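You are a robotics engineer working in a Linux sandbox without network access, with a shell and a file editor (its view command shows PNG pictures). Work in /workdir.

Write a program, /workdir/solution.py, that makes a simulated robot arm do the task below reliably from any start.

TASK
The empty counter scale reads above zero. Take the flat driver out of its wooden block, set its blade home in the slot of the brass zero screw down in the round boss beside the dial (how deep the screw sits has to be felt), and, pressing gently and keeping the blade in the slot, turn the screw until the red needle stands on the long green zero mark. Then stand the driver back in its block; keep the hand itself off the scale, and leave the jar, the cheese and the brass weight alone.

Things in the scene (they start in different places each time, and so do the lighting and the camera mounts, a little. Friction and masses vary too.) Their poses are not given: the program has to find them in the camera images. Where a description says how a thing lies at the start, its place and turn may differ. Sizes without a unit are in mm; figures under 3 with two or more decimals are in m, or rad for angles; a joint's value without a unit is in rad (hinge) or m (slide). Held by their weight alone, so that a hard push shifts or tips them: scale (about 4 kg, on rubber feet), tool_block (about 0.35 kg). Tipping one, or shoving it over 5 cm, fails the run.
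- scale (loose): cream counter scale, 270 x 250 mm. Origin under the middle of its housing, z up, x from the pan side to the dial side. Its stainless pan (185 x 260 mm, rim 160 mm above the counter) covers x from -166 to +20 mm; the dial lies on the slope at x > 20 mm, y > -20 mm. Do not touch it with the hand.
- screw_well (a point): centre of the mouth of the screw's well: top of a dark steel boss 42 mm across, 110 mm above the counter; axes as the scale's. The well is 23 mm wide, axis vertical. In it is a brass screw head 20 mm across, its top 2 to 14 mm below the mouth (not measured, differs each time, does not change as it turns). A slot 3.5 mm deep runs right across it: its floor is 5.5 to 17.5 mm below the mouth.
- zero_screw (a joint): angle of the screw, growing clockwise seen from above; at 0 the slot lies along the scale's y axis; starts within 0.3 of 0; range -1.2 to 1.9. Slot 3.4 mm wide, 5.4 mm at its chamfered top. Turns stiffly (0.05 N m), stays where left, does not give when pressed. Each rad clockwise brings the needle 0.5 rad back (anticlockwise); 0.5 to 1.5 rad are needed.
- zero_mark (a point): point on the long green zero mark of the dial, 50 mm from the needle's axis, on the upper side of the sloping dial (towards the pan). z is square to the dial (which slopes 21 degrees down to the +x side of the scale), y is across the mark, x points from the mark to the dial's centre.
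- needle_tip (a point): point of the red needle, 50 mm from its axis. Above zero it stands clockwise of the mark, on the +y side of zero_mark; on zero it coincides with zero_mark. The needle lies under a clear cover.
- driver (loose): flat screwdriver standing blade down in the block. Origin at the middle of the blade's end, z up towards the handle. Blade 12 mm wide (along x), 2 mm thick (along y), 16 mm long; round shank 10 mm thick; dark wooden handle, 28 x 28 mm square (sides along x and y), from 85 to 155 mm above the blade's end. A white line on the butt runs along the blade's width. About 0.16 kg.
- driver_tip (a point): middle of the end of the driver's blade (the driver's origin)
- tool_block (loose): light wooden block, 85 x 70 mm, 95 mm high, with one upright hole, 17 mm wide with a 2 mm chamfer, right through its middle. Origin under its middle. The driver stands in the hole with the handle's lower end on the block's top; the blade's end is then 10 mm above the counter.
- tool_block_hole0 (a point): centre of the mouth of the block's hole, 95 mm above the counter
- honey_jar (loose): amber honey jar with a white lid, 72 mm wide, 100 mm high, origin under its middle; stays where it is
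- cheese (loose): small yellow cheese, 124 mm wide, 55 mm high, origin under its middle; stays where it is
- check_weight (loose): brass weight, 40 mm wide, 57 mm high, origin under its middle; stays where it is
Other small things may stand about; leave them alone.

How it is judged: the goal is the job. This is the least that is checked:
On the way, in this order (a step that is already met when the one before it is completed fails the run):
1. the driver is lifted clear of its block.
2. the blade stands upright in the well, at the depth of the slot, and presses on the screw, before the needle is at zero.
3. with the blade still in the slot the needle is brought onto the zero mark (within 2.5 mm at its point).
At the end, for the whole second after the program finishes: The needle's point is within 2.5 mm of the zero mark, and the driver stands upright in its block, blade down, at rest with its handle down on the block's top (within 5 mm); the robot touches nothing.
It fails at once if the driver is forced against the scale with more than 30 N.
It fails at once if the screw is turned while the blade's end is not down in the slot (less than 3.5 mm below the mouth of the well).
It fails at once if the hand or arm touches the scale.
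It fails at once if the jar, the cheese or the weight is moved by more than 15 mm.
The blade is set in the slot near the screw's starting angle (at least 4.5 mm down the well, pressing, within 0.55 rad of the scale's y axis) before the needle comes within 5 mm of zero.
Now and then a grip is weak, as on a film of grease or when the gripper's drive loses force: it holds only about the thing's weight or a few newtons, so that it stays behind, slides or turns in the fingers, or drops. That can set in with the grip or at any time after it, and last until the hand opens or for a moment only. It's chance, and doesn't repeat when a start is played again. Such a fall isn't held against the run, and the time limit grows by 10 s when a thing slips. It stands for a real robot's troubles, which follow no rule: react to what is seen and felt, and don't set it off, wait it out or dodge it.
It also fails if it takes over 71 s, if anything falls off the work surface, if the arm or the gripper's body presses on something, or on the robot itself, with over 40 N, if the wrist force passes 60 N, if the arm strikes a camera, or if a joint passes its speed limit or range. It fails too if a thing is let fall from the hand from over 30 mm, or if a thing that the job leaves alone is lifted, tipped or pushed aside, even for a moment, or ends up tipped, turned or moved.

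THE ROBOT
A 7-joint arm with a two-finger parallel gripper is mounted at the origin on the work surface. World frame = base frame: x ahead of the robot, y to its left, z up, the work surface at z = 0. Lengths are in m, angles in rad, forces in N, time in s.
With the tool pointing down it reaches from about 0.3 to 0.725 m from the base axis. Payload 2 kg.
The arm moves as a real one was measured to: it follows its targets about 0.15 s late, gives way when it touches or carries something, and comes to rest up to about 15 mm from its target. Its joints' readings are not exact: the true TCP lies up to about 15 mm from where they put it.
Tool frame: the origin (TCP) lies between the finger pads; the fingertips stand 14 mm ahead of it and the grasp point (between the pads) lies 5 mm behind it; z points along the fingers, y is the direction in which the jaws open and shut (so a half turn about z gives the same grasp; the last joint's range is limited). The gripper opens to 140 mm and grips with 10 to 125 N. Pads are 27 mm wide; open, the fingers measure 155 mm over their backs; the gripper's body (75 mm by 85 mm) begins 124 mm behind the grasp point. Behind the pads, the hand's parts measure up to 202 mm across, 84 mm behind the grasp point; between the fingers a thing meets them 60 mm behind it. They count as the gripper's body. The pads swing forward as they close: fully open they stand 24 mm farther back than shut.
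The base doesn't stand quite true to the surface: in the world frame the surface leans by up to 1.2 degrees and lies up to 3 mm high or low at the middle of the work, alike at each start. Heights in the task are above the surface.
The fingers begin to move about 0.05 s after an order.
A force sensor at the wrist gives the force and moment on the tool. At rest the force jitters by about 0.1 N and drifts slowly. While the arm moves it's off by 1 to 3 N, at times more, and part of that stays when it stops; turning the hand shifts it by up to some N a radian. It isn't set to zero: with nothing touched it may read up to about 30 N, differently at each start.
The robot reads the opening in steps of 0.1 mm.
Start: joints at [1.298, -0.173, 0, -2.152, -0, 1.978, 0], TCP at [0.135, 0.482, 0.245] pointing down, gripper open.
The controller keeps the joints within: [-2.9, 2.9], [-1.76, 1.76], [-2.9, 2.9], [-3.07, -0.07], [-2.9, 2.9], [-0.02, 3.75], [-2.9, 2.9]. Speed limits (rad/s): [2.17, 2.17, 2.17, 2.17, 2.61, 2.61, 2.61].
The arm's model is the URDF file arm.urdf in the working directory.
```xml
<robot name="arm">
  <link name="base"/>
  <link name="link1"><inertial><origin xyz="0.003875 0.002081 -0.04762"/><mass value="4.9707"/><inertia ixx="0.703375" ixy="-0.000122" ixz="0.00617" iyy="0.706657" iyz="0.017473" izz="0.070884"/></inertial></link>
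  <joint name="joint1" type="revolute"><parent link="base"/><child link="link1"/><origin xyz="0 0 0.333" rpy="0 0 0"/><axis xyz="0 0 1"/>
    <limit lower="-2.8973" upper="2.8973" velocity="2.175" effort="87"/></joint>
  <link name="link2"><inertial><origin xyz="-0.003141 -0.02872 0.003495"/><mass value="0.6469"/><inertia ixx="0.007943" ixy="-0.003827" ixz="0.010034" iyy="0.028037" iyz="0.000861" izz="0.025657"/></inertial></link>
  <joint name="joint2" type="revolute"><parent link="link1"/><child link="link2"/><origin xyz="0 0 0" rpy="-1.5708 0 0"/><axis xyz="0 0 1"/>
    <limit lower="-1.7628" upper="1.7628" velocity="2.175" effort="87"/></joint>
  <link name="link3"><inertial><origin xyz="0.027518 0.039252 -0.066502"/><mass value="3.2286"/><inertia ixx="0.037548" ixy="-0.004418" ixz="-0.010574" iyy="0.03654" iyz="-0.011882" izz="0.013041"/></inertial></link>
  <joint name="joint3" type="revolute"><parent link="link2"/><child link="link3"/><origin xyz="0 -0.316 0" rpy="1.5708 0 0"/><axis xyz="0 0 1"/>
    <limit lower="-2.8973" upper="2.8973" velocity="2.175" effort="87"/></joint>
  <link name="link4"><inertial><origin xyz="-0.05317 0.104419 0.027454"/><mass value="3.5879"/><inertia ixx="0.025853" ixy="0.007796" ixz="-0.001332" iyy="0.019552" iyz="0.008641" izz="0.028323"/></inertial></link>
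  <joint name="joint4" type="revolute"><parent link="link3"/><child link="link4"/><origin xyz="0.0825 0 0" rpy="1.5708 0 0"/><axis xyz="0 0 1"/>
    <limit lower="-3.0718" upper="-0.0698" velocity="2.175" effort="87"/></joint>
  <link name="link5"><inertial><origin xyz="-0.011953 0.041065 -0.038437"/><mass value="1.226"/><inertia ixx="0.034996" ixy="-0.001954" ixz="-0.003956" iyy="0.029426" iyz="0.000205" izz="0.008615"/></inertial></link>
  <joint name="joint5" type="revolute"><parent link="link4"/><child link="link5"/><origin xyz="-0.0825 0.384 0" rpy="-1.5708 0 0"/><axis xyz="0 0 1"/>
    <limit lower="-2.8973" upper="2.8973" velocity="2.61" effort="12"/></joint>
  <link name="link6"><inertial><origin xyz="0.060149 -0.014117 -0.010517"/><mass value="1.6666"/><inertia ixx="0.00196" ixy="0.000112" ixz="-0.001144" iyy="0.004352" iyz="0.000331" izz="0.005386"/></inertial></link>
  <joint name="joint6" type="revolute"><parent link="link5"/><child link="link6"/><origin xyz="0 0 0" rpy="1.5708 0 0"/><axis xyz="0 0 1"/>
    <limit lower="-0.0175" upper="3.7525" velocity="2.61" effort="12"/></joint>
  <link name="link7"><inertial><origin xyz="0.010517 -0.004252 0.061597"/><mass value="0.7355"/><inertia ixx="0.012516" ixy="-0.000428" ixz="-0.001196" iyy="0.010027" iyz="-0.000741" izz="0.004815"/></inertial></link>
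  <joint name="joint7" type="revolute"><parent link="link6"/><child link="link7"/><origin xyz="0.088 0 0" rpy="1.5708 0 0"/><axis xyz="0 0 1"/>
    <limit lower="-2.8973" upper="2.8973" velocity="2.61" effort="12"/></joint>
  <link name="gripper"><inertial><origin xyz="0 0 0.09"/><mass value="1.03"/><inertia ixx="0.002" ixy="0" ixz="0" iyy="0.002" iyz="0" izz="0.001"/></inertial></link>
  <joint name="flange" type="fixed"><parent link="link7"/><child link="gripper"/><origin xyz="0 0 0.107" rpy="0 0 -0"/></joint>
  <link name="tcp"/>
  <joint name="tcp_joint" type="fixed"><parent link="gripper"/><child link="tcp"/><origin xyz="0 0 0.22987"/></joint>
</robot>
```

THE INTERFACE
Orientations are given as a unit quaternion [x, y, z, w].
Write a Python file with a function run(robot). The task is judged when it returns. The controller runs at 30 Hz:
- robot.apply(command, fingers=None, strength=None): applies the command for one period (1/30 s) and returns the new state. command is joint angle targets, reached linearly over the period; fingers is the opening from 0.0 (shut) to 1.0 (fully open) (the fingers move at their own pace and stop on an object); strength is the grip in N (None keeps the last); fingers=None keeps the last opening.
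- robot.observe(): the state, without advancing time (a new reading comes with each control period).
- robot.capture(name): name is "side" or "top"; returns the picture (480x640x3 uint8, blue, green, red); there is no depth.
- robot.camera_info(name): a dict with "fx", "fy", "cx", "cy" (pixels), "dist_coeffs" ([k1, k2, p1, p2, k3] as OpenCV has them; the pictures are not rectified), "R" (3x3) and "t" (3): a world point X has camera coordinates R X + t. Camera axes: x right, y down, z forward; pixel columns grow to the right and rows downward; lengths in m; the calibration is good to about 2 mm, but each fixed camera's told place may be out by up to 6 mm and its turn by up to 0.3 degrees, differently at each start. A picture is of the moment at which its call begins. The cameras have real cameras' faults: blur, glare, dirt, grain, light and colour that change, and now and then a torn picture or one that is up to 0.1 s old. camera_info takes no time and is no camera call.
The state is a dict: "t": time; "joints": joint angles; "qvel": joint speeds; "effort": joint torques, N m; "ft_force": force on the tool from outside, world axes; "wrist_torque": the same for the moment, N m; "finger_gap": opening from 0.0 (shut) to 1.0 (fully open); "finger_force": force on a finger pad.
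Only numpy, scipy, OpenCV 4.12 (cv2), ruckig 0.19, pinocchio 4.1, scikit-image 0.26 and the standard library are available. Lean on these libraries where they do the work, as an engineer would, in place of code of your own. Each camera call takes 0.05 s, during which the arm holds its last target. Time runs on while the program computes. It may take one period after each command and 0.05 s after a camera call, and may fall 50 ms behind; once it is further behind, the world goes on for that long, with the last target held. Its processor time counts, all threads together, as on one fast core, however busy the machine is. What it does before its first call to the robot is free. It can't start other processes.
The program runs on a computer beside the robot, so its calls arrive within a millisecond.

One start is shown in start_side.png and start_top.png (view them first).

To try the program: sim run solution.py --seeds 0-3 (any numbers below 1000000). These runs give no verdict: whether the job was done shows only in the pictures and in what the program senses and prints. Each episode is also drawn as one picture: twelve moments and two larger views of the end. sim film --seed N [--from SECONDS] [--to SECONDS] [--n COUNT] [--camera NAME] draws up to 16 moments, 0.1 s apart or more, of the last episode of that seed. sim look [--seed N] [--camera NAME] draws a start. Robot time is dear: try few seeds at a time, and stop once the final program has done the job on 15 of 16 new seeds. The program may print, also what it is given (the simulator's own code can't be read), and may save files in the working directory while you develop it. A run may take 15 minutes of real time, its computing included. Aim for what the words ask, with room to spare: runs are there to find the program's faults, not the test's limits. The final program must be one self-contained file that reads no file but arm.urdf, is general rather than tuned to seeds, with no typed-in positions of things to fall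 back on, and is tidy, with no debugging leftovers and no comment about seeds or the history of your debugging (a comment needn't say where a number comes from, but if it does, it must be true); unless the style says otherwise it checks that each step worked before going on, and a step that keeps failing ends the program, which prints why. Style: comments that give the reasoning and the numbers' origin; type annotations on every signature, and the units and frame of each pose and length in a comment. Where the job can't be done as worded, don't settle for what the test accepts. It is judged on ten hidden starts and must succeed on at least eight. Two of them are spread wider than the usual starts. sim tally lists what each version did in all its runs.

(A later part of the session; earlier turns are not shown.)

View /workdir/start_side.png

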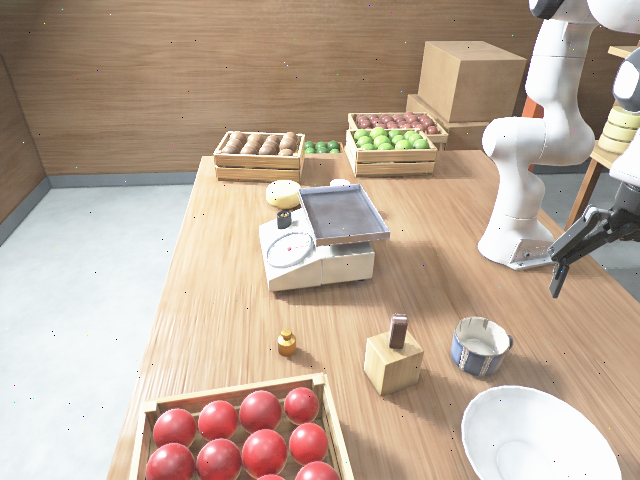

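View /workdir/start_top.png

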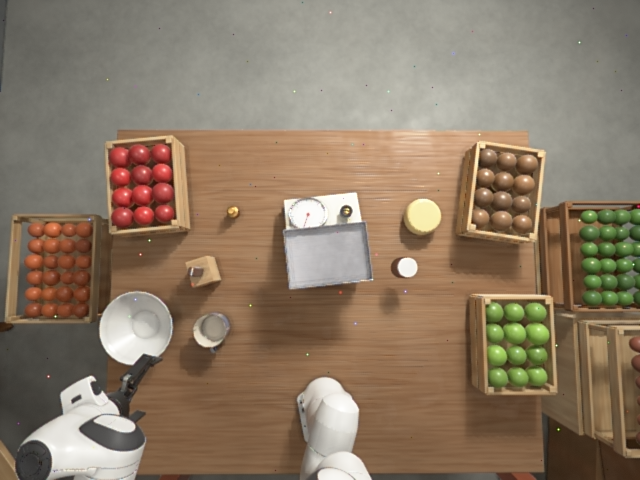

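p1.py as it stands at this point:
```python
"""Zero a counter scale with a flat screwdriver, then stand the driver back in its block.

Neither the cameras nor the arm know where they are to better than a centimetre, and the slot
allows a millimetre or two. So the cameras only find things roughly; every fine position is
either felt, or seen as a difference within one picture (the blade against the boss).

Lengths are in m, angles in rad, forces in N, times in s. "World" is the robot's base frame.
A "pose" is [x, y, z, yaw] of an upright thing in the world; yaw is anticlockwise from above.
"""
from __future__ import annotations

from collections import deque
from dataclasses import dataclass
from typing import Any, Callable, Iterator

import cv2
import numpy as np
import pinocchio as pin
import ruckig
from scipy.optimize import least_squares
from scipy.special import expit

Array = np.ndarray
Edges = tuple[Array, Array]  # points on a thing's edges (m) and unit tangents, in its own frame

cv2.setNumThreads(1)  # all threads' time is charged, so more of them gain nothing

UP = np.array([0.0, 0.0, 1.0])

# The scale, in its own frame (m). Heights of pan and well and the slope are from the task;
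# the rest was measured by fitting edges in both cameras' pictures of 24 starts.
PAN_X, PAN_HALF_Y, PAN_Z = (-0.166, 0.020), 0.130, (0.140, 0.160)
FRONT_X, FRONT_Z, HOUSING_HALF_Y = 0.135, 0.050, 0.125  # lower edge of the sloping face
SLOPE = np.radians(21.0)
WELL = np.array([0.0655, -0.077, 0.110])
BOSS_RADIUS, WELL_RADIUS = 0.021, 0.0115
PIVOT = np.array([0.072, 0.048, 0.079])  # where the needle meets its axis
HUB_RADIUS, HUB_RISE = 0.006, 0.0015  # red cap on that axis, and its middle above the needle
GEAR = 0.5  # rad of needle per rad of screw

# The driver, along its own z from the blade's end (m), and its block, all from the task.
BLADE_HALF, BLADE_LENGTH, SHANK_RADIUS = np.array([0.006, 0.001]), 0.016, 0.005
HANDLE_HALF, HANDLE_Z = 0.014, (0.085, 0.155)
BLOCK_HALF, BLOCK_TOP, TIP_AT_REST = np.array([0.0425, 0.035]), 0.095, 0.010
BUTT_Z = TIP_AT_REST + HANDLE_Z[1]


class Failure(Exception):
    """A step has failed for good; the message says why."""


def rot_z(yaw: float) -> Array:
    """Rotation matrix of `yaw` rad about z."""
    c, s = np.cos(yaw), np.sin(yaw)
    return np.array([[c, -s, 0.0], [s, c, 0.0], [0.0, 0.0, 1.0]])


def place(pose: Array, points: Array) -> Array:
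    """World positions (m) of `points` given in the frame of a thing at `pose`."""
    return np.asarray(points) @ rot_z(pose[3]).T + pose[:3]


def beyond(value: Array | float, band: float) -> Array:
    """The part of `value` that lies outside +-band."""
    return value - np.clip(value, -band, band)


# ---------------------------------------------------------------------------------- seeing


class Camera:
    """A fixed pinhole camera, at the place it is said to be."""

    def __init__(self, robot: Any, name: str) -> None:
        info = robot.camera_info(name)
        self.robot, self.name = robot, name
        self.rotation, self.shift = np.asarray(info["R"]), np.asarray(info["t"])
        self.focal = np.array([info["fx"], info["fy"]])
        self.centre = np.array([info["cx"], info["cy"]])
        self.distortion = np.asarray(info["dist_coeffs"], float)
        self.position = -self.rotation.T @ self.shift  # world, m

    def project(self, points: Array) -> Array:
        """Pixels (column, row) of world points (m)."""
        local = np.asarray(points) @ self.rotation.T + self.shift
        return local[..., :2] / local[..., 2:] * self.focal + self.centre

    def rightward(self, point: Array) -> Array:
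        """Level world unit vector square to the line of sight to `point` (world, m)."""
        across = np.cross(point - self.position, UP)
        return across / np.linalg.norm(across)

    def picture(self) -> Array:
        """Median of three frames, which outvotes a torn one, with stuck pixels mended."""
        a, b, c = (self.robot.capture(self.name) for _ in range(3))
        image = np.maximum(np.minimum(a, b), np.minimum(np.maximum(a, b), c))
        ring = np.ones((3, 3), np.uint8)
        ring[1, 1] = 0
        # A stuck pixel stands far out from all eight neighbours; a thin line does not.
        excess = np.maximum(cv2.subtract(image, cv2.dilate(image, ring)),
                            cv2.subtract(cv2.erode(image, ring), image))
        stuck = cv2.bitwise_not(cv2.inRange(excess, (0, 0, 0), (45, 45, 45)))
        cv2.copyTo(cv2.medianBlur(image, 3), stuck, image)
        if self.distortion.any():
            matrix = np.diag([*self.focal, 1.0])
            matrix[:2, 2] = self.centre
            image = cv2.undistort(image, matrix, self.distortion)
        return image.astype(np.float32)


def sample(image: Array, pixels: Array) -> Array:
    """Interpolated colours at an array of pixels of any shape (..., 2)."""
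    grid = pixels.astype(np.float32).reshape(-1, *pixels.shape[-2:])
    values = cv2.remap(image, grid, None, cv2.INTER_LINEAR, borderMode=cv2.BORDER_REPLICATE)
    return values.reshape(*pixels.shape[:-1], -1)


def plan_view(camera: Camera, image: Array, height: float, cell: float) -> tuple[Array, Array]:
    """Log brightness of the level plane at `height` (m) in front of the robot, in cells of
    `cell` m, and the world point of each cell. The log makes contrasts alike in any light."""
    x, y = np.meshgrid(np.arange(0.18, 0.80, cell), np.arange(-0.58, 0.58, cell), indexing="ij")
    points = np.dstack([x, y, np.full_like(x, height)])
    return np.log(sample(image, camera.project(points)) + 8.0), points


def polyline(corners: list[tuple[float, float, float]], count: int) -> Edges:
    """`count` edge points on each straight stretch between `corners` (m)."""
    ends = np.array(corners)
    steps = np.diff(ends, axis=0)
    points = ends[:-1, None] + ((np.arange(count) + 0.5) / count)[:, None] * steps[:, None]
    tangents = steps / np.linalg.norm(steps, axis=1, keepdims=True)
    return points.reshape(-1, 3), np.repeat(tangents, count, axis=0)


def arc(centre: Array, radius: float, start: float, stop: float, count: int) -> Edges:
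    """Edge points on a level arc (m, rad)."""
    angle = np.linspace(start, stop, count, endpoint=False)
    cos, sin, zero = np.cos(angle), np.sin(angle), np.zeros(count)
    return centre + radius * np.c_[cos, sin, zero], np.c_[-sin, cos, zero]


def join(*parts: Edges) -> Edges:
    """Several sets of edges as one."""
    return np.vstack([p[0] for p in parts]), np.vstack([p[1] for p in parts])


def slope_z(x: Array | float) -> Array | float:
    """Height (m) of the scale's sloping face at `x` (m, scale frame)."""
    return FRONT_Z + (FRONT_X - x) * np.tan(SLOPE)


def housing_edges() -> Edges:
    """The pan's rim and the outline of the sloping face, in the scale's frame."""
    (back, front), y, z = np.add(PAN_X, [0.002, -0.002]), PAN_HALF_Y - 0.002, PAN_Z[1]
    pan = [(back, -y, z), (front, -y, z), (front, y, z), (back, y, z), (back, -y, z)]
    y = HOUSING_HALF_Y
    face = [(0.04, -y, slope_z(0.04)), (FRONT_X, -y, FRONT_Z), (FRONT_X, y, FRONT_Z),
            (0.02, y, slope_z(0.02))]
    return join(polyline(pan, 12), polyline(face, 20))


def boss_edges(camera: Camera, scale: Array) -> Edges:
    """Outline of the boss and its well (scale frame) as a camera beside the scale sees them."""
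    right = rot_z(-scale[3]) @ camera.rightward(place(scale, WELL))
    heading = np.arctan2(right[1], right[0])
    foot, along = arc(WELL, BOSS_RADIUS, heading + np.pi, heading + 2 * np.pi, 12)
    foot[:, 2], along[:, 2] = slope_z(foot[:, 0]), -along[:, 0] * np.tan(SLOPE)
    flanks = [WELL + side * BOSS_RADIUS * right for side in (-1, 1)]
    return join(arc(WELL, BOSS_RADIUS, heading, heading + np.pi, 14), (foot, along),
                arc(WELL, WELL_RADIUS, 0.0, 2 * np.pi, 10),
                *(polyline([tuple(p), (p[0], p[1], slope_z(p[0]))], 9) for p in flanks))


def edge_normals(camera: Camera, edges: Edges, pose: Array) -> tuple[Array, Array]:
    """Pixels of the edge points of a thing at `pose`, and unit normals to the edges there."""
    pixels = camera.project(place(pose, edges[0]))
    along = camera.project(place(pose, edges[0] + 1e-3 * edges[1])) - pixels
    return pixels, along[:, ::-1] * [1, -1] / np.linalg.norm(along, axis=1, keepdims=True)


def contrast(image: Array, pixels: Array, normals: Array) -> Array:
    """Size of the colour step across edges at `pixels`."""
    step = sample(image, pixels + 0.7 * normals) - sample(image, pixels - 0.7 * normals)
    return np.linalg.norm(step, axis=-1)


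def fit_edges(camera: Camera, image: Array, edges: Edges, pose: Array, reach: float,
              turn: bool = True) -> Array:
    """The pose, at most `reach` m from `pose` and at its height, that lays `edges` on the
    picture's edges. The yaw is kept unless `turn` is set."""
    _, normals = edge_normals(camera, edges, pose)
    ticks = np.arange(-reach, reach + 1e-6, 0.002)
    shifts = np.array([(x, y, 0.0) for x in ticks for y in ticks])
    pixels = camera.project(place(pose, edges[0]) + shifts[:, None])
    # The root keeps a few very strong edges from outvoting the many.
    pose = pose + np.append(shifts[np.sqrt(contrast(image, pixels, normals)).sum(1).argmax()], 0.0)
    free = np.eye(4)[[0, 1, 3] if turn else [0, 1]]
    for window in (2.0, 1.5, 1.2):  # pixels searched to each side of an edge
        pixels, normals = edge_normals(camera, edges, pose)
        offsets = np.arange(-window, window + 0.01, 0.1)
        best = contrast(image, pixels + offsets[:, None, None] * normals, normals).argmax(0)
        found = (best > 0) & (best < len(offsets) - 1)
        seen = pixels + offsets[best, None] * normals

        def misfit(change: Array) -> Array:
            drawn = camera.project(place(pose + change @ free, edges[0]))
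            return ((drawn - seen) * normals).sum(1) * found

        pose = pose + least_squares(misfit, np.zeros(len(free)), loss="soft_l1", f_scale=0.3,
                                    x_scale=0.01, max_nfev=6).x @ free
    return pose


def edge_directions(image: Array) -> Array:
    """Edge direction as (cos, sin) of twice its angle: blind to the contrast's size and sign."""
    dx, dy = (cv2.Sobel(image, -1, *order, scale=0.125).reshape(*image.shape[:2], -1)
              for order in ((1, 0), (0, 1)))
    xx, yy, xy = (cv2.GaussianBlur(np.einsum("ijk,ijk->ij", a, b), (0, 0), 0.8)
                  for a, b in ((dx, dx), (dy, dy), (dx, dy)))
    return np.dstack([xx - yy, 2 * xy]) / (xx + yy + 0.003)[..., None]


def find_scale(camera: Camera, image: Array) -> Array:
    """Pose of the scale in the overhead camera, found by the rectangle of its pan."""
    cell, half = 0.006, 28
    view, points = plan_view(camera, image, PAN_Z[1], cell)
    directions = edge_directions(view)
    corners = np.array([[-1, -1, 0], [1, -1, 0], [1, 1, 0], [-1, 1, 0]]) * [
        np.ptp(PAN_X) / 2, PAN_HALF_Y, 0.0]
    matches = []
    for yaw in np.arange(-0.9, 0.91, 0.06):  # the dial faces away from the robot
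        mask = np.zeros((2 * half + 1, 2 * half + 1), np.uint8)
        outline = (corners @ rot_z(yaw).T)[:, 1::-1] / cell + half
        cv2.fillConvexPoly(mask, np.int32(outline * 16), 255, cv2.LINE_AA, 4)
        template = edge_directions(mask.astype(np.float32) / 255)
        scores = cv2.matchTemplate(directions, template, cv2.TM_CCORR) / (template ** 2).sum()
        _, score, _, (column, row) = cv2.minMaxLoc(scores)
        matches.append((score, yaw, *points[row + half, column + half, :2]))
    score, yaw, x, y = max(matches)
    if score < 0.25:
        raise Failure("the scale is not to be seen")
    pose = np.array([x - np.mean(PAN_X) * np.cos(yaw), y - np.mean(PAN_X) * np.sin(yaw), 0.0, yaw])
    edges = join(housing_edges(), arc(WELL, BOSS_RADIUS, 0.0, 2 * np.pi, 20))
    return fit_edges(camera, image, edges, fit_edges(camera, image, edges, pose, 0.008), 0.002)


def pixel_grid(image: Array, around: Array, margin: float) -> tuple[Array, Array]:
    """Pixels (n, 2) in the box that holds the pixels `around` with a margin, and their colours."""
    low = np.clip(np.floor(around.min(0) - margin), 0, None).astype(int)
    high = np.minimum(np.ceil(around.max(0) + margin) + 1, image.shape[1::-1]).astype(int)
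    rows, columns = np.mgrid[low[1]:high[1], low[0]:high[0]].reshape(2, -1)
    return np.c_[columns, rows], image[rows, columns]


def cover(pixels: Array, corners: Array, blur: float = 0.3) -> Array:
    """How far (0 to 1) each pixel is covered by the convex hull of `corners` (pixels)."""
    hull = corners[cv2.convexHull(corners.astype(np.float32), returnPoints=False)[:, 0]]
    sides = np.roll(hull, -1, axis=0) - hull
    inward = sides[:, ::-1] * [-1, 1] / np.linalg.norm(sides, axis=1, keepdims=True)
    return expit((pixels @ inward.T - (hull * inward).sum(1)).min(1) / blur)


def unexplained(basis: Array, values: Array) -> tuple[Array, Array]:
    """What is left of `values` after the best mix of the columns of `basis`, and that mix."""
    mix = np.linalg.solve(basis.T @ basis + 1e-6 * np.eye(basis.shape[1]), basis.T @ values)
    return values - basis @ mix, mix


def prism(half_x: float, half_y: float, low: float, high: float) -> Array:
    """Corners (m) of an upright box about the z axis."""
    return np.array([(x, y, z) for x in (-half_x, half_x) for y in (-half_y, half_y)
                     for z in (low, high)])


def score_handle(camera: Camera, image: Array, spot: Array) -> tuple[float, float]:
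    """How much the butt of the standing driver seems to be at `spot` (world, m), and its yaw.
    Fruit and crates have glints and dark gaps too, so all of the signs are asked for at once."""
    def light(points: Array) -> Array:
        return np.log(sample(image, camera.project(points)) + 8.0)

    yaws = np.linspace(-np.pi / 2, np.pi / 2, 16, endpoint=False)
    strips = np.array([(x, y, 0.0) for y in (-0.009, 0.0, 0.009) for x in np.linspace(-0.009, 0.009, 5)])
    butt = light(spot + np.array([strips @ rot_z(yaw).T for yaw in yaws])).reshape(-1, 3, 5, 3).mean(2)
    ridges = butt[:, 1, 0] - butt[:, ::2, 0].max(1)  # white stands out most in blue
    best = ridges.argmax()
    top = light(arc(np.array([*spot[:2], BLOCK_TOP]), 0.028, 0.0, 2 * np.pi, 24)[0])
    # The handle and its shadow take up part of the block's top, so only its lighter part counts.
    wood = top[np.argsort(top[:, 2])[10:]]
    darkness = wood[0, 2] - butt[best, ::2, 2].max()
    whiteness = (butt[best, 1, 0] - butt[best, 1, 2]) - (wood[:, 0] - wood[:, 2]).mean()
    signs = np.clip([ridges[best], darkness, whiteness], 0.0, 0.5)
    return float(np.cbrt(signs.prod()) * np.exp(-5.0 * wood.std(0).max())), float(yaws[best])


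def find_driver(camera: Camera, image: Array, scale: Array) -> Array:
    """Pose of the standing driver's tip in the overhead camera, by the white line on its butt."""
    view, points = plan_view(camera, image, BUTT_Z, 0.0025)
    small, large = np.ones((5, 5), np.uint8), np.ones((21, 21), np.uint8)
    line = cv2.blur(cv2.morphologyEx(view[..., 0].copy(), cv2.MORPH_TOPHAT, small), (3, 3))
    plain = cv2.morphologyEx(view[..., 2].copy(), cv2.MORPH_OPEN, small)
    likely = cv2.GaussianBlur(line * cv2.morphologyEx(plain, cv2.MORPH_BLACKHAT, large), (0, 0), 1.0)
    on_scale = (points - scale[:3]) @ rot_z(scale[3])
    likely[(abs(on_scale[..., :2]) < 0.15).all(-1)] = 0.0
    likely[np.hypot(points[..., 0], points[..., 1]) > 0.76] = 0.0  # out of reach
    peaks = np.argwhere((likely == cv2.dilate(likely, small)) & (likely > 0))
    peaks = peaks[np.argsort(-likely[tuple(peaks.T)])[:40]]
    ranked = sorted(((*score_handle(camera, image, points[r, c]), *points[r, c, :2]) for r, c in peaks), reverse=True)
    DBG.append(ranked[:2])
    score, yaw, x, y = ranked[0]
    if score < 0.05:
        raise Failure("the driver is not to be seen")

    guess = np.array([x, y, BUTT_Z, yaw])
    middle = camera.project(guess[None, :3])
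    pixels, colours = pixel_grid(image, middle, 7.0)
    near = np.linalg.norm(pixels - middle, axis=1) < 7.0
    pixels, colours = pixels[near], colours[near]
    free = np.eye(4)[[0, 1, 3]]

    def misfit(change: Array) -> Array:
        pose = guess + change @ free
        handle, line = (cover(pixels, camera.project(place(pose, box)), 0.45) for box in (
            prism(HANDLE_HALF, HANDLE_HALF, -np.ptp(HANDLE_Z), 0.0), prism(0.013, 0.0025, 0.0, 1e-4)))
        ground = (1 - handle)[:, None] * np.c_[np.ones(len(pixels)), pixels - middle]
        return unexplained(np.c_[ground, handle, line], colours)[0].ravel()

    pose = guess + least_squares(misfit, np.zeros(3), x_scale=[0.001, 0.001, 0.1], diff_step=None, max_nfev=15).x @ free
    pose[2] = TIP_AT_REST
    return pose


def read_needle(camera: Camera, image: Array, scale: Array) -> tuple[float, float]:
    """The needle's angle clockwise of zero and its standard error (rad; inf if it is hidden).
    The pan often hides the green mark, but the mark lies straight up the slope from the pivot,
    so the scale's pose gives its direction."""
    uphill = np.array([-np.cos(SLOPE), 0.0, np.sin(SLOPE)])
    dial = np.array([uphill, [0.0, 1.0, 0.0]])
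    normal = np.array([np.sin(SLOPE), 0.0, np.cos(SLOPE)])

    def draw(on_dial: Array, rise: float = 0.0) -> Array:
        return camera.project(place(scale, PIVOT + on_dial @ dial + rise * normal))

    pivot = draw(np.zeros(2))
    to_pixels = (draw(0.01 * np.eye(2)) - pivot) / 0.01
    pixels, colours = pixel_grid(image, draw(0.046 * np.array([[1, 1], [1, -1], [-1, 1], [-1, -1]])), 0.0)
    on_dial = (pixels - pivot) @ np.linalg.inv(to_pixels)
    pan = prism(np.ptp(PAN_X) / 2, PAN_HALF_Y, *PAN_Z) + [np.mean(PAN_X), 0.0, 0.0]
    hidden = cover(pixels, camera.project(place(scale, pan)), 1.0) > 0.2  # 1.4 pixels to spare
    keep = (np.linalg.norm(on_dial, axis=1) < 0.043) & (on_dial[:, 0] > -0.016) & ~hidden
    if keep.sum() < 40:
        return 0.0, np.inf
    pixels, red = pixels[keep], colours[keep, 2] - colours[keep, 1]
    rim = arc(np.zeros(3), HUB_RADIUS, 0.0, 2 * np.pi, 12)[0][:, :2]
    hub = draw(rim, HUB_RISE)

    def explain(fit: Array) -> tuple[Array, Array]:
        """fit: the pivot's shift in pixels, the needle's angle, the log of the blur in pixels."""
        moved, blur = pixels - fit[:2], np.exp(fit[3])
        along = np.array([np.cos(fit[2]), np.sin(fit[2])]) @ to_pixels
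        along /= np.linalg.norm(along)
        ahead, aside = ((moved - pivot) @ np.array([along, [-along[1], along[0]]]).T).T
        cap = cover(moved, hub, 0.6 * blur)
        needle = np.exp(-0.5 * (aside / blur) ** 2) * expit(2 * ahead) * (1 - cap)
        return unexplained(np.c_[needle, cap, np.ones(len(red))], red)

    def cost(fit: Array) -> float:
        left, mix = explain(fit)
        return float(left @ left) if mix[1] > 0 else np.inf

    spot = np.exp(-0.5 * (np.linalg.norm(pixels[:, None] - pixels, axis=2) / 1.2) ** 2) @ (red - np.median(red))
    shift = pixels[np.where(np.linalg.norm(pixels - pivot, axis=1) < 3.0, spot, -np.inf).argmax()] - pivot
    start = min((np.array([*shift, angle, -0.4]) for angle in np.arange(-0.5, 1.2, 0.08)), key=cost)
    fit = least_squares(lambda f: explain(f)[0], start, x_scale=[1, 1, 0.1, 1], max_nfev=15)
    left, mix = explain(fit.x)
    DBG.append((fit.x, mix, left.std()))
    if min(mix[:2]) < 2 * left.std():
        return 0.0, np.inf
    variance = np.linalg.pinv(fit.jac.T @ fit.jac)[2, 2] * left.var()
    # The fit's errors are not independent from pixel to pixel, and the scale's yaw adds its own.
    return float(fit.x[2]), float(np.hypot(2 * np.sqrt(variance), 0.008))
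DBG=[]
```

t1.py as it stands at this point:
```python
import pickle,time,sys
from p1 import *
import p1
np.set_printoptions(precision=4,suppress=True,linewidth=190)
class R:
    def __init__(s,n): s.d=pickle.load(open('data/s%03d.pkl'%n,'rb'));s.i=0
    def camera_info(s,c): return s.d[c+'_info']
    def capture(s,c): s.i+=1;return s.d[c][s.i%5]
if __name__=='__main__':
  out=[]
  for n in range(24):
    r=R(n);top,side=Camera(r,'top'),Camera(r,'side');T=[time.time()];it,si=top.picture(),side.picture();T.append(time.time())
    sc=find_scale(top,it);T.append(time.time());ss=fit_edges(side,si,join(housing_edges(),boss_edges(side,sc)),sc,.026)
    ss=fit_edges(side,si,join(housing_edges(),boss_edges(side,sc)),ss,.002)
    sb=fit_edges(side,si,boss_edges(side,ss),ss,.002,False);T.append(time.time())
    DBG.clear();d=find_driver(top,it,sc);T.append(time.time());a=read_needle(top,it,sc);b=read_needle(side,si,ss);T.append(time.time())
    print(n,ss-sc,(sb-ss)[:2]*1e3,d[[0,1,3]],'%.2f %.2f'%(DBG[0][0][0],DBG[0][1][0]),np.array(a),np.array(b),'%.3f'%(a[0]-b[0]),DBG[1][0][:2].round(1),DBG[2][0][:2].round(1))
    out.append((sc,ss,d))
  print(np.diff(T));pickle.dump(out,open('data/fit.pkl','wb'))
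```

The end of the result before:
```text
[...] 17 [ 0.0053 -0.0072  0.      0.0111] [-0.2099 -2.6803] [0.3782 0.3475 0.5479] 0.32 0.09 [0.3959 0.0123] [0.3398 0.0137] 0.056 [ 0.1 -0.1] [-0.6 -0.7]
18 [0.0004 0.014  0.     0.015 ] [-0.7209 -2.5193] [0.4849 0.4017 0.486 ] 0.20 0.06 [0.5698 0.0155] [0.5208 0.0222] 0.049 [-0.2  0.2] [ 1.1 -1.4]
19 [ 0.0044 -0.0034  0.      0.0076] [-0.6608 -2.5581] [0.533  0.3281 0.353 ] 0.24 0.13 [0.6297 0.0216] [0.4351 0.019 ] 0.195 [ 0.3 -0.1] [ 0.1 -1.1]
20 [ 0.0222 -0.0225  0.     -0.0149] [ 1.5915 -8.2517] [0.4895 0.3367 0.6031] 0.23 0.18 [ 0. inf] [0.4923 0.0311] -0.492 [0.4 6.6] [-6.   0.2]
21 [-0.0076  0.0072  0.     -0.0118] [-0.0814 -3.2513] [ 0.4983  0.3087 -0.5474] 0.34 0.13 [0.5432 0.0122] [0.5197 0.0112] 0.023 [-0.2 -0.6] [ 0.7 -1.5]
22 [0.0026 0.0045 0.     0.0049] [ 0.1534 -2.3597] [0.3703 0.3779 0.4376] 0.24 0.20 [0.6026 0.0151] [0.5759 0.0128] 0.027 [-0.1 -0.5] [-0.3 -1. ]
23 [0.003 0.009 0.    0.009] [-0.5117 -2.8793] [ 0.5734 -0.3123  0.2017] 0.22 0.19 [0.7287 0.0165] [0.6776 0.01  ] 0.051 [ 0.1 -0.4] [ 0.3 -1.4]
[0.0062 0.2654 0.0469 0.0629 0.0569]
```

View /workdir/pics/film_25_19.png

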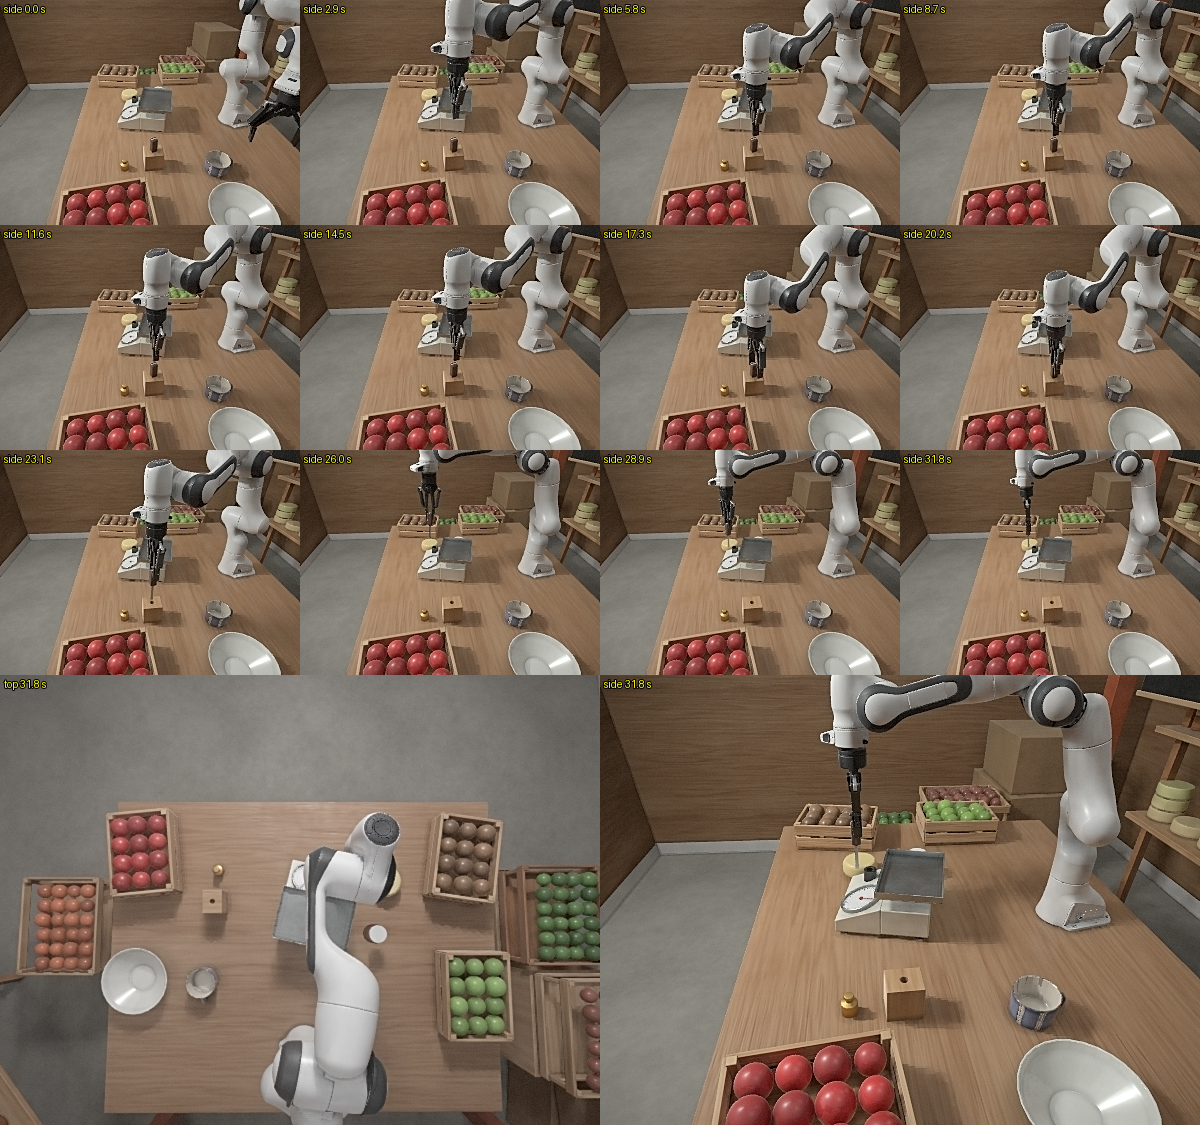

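```bash
cd /workdir; export OMP_NUM_THREADS=1 OPENBLAS_NUM_THREADS=1; cat > t2.py <<'E'
from t1 import *
F=pickle.load(open('data/fit.pkl','rb'));T=[]
for n in(20,19,10,16,7,3):
    r=R(n)
    for k,c in enumerate(('top','side')):
        cam=Camera(r,c);im=cam.picture();u=cam.project(place(F[n][k],PIVOT)).astype(int);h=24
        o=cv2.resize(im[u[1]-h:u[1]+h,u[0]-h:u[0]+h],None,fx=10,fy=10,interpolation=cv2.INTER_NEAREST).astype('u1');T.append(o)
cv2.imwrite('pics/a.png',np.vstack([np.hstack(T[i:i+4]) for i in range(0,12,4)]))
for n in(2,14,15,20,22,23):
    r=R(n);cam=Camera(r,'top');DBG.clear();find_driver(cam,cam.picture(),F[n][0]);print(np.array(DBG[0]).ravel())
print(F[20])
E
python3 t2.py
```

View /workdir/pics/a.png

```text
[ 0.2224 -0.589   0.535  -0.265   0.1665  1.1781  0.2875 -0.0625]
[ 0.1779  0.3927  0.585   0.375   0.1443 -1.5708  0.405  -0.22  ]
[ 0.3334  0.1963  0.42    0.2625  0.2134 -1.5708  0.3925 -0.24  ]
[ 0.2342  0.589   0.4875  0.335   0.18    1.3744  0.395  -0.2575]
[ 0.2409  0.3927  0.3675  0.3775  0.1996 -1.1781  0.3125 -0.4925]
[ 0.22    0.1963  0.5675 -0.3125  0.1884  0.1963  0.28    0.3025]
(array([ 0.4337, -0.0766,  0.    , -0.0028]), array([ 0.4559, -0.0991,  0.    , -0.0177]), array([0.4895, 0.3367, 0.01  , 0.6031]))
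```

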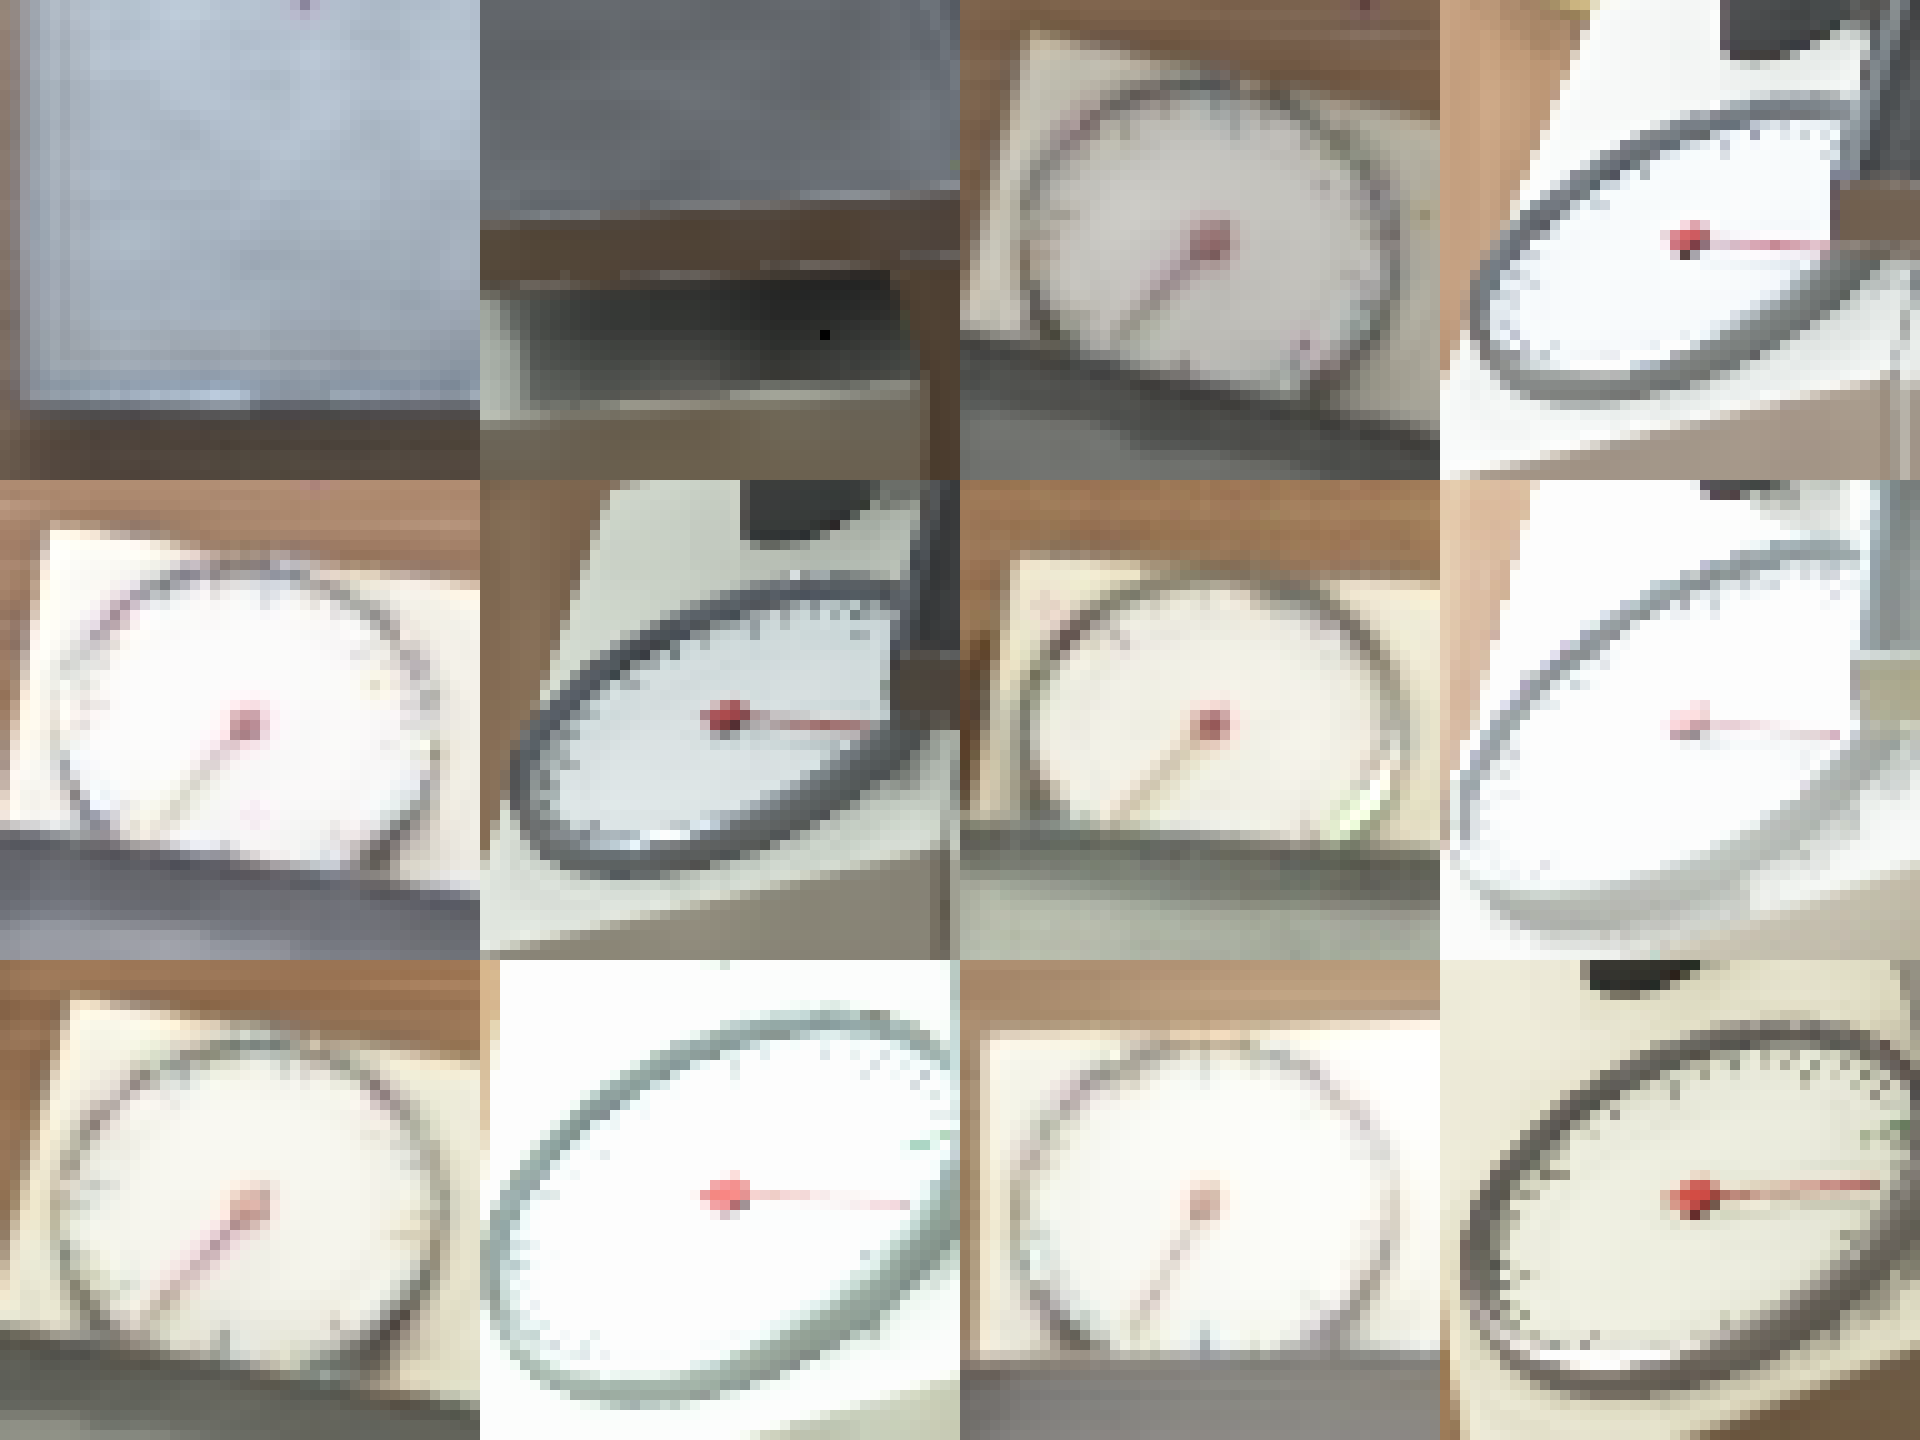

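```bash
cd /workdir; export OMP_NUM_THREADS=1 OPENBLAS_NUM_THREADS=1; python3 - <<'E'
s=open('p1.py').read()
a=s.index('def find_scale');b=s.index('def pixel_grid')
s=s[:a]+'''def peaks(scores: Array, spacing: int, count: int) -> Array:
    """Rows and columns of the `count` highest local maxima, `spacing` cells apart."""
    highest = cv2.dilate(scores, np.ones((2 * spacing + 1,) * 2, np.uint8))
    found = np.argwhere((scores == highest) & (scores > 0))
    return found[np.argsort(-scores[tuple(found.T)])[:count]]


def find_scale(camera: Camera, image: Array) -> Array:
    """Pose of the scale in the overhead camera. Rectangles of the pan's size are candidates
    (its shadow is one); the housing and the boss beside them decide."""
    cell, half = 0.007, 24
    view, points = plan_view(camera, image, PAN_Z[1], cell)
    directions = edge_directions(view)
    corners = prism(np.ptp(PAN_X) / 2, PAN_HALF_Y, 0.0, 0.0)[[0, 2, 6, 4]]
    yaws, scores = np.arange(-0.9, 0.91, 0.06), []  # the dial faces away from the robot
    for yaw in yaws:
        mask = np.zeros((2 * half + 1, 2 * half + 1), np.uint8)
        outline = (corners @ rot_z(yaw).T)[:, 1::-1] / cell + half
        cv2.fillConvexPoly(mask, np.int32(outline * 16), 255, cv2.LINE_AA, 4)
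        template = edge_directions(mask.astype(np.float32) / 255)
        scores.append(cv2.matchTemplate(directions, template, cv2.TM_CCORR) / (template ** 2).sum())
    edges = join(housing_edges(), arc(WELL, BOSS_RADIUS, 0.0, 2 * np.pi, 24))
    fits = []
    for row, column in peaks(np.max(scores, axis=0), 3, 4):
        yaw = yaws[np.argmax([score[row, column] for score in scores])]
        middle = np.array([*points[row + half, column + half, :2], 0.0, yaw])
        pose = np.append(place(middle, [-np.mean(PAN_X), 0.0, 0.0]), yaw)
        pose = fit_edges(camera, image, edges, pose, 0.008)
        fits.append((np.percentile(contrast(image, *edge_normals(camera, edges, pose)), 30), *pose))
    DBG.append(sorted(f[0] for f in fits))
    if not fits or max(fits)[0] < 5.0:  # grey levels
        raise Failure("the scale is not to be seen")
    return fit_edges(camera, image, edges, np.array(max(fits)[1:]), 0.002)


'''+s[b:]
a=s.index('def find_driver');b=s.index('def read_needle')
s=s[:a]+'''def fit_handle(camera: Camera, image: Array, guess: Array) -> tuple[float, Array]:
    """Refine the pose `guess` of the butt by drawing the handle and its line on a plain ground.
    Returns the ratio of the picture's variation to what the drawing leaves of it, and the pose."""
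    middle = camera.project(guess[None, :3])
    pixels, colours = pixel_grid(image, middle, 7.0)
    near = np.linalg.norm(pixels - middle, axis=1) < 7.0
    pixels, colours = pixels[near], colours[near]
    ground = np.c_[np.ones(len(pixels)), pixels - middle]
    boxes = prism(HANDLE_HALF, HANDLE_HALF, -np.ptp(HANDLE_Z), 0.0), prism(0.013, 0.0025, 0.0, 1e-4)
    free = np.eye(4)[[0, 1, 3]]

    def misfit(change: Array) -> Array:
        handle, line = (cover(pixels, camera.project(place(guess + change @ free, box)), 0.45)
                        for box in boxes)
        return unexplained(np.c_[(1 - handle)[:, None] * ground, handle, line], colours)[0].ravel()

    fit = least_squares(misfit, np.zeros(3), x_scale=[0.001, 0.001, 0.1], max_nfev=10)
    return unexplained(ground, colours)[0].std() / fit.fun.std(), guess + fit.x @ free


def find_driver(camera: Camera, image: Array, scale: Array) -> Array:
    """Pose of the standing driver's tip in the overhead camera, by the white line on its butt."""
    view, points = plan_view(camera, image, BUTT_Z, 0.0025)
    small, large = np.ones((5, 5), np.uint8), np.ones((21, 21), np.uint8)
    line = cv2.blur(cv2.morphologyEx(view[..., 0].copy(), cv2.MORPH_TOPHAT, small), (3, 3))
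    plain = cv2.morphologyEx(view[..., 2].copy(), cv2.MORPH_OPEN, small)
    likely = cv2.GaussianBlur(line * cv2.morphologyEx(plain, cv2.MORPH_BLACKHAT, large), (0, 0), 1.0)
    likely[(abs((points - scale[:3]) @ rot_z(scale[3]))[..., :2] < 0.15).all(-1)] = 0.0
    likely[np.hypot(points[..., 0], points[..., 1]) > 0.76] = 0.0  # out of reach
    ranked = sorted((*score_handle(camera, image, points[r, c]), *points[r, c, :2])
                    for r, c in peaks(likely, 2, 50))
    fits = []
    for score, yaw, x, y in ranked[-4:]:
        ratio, pose = fit_handle(camera, image, np.array([x, y, BUTT_Z, yaw]))
        fits.append((score * (ratio - 1.0), *pose))
    DBG.append(sorted(fits)[::-1])
    if not fits or max(fits)[0] < 0.07:
        raise Failure("the driver is not to be seen")
    _, x, y, _, yaw = max(fits)
    return np.array([x, y, TIP_AT_REST, yaw])


'''+s[b:]
s=s.replace("colours[keep, 2] - colours[keep, 1]","colours[keep] @ W[camera.name]").replace("DBG=[]","DBG=[];W={'top':np.array([-.11,-.59,-.3]),'side':np.array([0,-1,1.])}")
s=s.replace("PIVOT = np.array([0.072, 0.048, 0.079])","PIVOT = np.array([0.0715, 0.048, 0.083])")
open('p1.py','w').write(s)
s=open('t1.py').read()
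s=s.replace("sc=find_scale(top,it);","sc=find_scale(top,it);ff=np.round(DBG[-1][-2:]);").replace("print(n,ss-sc","print(n,ff,ss-sc")
open('t1.py','w').write(s)
E
python3 t1.py
cat > t3.py <<'E'
from t1 import *
F=pickle.load(open('data/fit.pkl','rb'));I=[]
for n in range(24):
    r=R(n);I.append([(c,c.picture()) for c in(Camera(r,'top'),Camera(r,'side'))])
def go(k): return np.array([read_needle(*I[n][k],F[n][k]) for n in range(24)])
ref=go(0)[:,0]
for w in([0,-1,0],[0,-1,.5],[0,-1,1]):
    p1.W['top']=np.array(w,float);a=go(0);print('top',w,(a[:,0]-ref).mean(),(a[:,0]-ref).std(),a[:,1].mean())
for w in([0,-1,0],[0,-1,.5],[0,-1,1],[-.5,-.5,1]):
  for h in(-.001,0,.0015):
    p1.HUB_RISE=h;p1.W['side']=np.array(w,float);a=go(1);print('side',w,h,'%.3f %.3f %.3f'%((a[:,0]-ref).mean(),(a[:,0]-ref).std(),a[:,1].mean()))
E
python3 t3.py
```

```text
0 [ 3. 64.] [0.0012 0.0135 0.     0.0026] [-0.7099 -1.364 ] [ 0.5248 -0.2864  0.3257] 0.38 0.01 [0.6379 0.0253] [0.5995 0.0125] 0.038 [ 0.  -0.1] [0.6 0.1]
1 [ 2. 47.] [ 0.0053 -0.0008  0.     -0.005 ] [ 0.0856 -1.9156] [ 0.5372 -0.2935  0.4374] 0.20 0.03 [0.4237 0.0137] [0.3629 0.0135] 0.061 [0.  0.2] [0.6 0.4]
2 [ 3. 54.] [ 0.003   0.0112  0.     -0.0007] [-0.5126 -2.4505] [ 0.5375 -0.2669 -0.5372] 0.21 0.05 [0.4019 0.0156] [0.3449 0.023 ] 0.057 [0.1 0.1] [0.2 0.1]
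3 [ 2. 63.] [ 0.0041  0.0106  0.     -0.0051] [-0.5404 -5.0038] [ 0.591  -0.4005  0.1335] 0.28 0.03 [0.4875 0.0112] [0.4251 0.01  ] 0.062 [-0.2 -0. ] [ 0.2 -0.1]
4 [ 2. 62.] [0.0052 0.0086 0.     0.0032] [-0.1034 -1.424 ] [ 0.5147 -0.3588 -0.2658] 0.23 0.02 [0.5257 0.013 ] [0.4752 0.0121] 0.051 [0.1 0.1] [0.2 0.1]
5 [ 2. 62.] [0.0036 0.007  0.     0.0083] [ 0.3614 -3.3505] [ 0.4355  0.2895 -0.164 ] 0.22 0.11 [0.331  0.0104] [0.2328 0.0302] 0.098 [-0.   0.2] [0.5 0.3]
6 [ 4. 71.] [0.0007 0.0084 0.     0.0053] [-0.364  -2.1993] [0.4981 0.3237 0.1448] 0.20 0.04 [0.427  0.0146] [0.3867 0.0096] 0.040 [ 0.3 -0.3] [-0.4  0.2]
7 [ 3. 76.] [ 0.006   0.0102  0.     -0.0007] [-0.3078 -3.6071] [ 0.5383 -0.3831 -0.2149] 0.20 0.04 [0.5284 0.0137] [0.4573 0.0086] 0.071 [ 0.2 -0.1] [ 0.  -0.1]
8 [ 2. 46.] [-0.0017 -0.0044  0.      0.0173] [-0.0906 -1.5332] [ 0.4096  0.2625 -0.6012] 0.22 0.03 [0.6115 0.0198] [0.5639 0.0096] 0.048 [-0.1  0.1] [-1.   0.8]
9 [ 5. 60.] [0.0014 0.0199 0.     0.0027] [-0.7222 -1.1461] [0.5623 0.2575 0.7689] 0.18 0.02 [0.4185 0.0121] [0.3522 0.01  ] 0.066 [0.  0.2] [ 1.2 -0.1]
10 [ 4. 76.] [ 0.0082  0.0107  0.     -0.0026] [-0.3313 -2.5207] [ 0.402  -0.3723  0.2908] 0.30 0.03 [0.536  0.0115] [0.4657 0.014 ] 0.070 [0.  0.1] [-0.  0.]
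11 [ 2. 35.] [0.0157 0.0017 0.     0.0086] [-0.488  -2.1413] [ 0.3353  0.4218 -0.4573] 0.46 0.04 [0.4403 0.0101] [0.3724 0.0161] 0.068 [-0.1 -0.2] [-0.2  0.3]
12 [ 2. 66.] [ 0.0039 -0.0036  0.      0.0171] [ 0.0545 -0.9123] [ 0.4292 -0.3765 -0.6867] 0.26 0.02 [0.404 0.01 ] [0.3605 0.0121] 0.043 [0.1 0.1] [-0.1  0.6]
13 [ 3. 36.] [-0.0067 -0.004   0.      0.0166] [-0.264  -0.9735] [ 0.5196 -0.2733 -0.144 ] 0.22 0.08 [0.261  0.0159] [0.2122 0.0118] 0.049 [-0.  -0.2] [-0.3  0.5]
14 [ 2. 63.] [0.0082 0.0013 0.     0.0029] [-0.2814 -3.2429] [0.597  0.3799 0.3588] 0.25 0.06 [0.5719 0.0096] [0.4786 0.0259] 0.093 [0.  0.1] [1.3 0.2]
15 [ 3. 64.] [-0.0001  0.0056  0.      0.0078] [-0.1886 -2.5773] [0.4147 0.2625 0.1556] 0.35 0.08 [0.3859 0.0107] [0.3375 0.0114] 0.048 [0.1 0. ] [-0.1 -0.1]
16 [ 5. 75.] [0.0096 0.0036 0.     0.0229] [-0.243  -0.7482] [ 0.4998 -0.3857 -0.055 ] 0.26 0.05 [0.5988 0.0115] [0.5502 0.0087] 0.049 [-0.1  0.2] [0.  0.6]
17 [ 2. 40.] [ 0.0056 -0.0067  0.      0.0075] [-0.216  -2.9254] [0.3782 0.3475 0.5479] 0.31 0.06 [0.4063 0.0129] [0.3346 0.0144] 0.072 [ 0.1 -0. ] [-0.5  0.4]
18 [ 3. 71.] [0.0003 0.014  0.     0.0143] [-0.6568 -2.3487] [0.4849 0.4017 0.486 ] 0.16 0.02 [0.5848 0.0161] [0.5235 0.0225] 0.061 [-0.3  0.4] [ 1. -0.]
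19 [ 1. 45.] [ 0.0045 -0.0039  0.      0.0108] [-0.6413 -2.3414] [0.533  0.3281 0.353 ] 0.21 0.05 [0.5089 0.0164] [0.4392 0.019 ] 0.070 [0.3 0. ] [-0.1  0.1]
20 [ 5. 69.] [0.0055 0.0061 0.     0.0223] [-0.1728 -1.4275] [0.4895 0.3367 0.6031] 0.19 0.05 [0.4822 0.0125] [0.3967 0.0206] 0.085 [-0.   0.6] [-0.2  0.6]
21 [ 2. 51.] [-0.0074  0.0074  0.     -0.0147] [-0.0905 -3.1301] [ 0.4983  0.3087 -0.5474] 0.27 0.04 [0.5876 0.013 ] [0.5196 0.0118] 0.068 [ 0.  -0.3] [ 0.5 -0.2]
22 [ 2. 57.] [0.0028 0.0048 0.     0.0042] [ 0.1942 -2.5549] [0.3703 0.3779 0.4376] 0.40 0.01 [0.6258 0.0116] [0.5743 0.0135] 0.052 [ 0.1 -0.1] [-0.4  0.3]
23 [ 2. 59.] [0.003  0.009  0.     0.0088] [-0.5269 -2.7923] [ 0.5734 -0.3123  0.2017] 0.32 0.05 [0.7318 0.0141] [0.6729 0.01  ] 0.059 [ 0.2 -0.2] [ 0.1 -0.1]
[0.0052 0.233  0.0454 0.085  0.0444]
top [0, -1, 0] -0.0006812147725615489 0.002037903685226682 0.013180678303343742
top [0, -1, 0.5] -0.00249793297288649 0.006069126828660866 0.012721238708954898
top [0, -1, 1] -0.016368621990521914 0.1027336855728241 inf
side [0, -1, 0] -0.001 -0.036 0.116 inf
side [0, -1, 0] 0 -0.065 0.110 inf
side [0, -1, 0] 0.0015 -0.123 0.110 inf
side [0, -1, 0.5] -0.001 0.002 0.016 0.014
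side [0, -1, 0.5] 0 -0.028 0.015 0.015
side [0, -1, 0.5] 0.0015 -0.100 0.103 inf
side [0, -1, 1] -0.001 0.019 0.018 0.012
side [0, -1, 1] 0 -0.011 0.015 0.012
side [0, -1, 1] 0.0015 -0.062 0.015 0.015
side [-0.5, -0.5, 1] -0.001 0.020 0.017 0.012
side [-0.5, -0.5, 1] 0 -0.010 0.014 0.012
side [-0.5, -0.5, 1] 0.0015 -0.061 0.015 0.015
```

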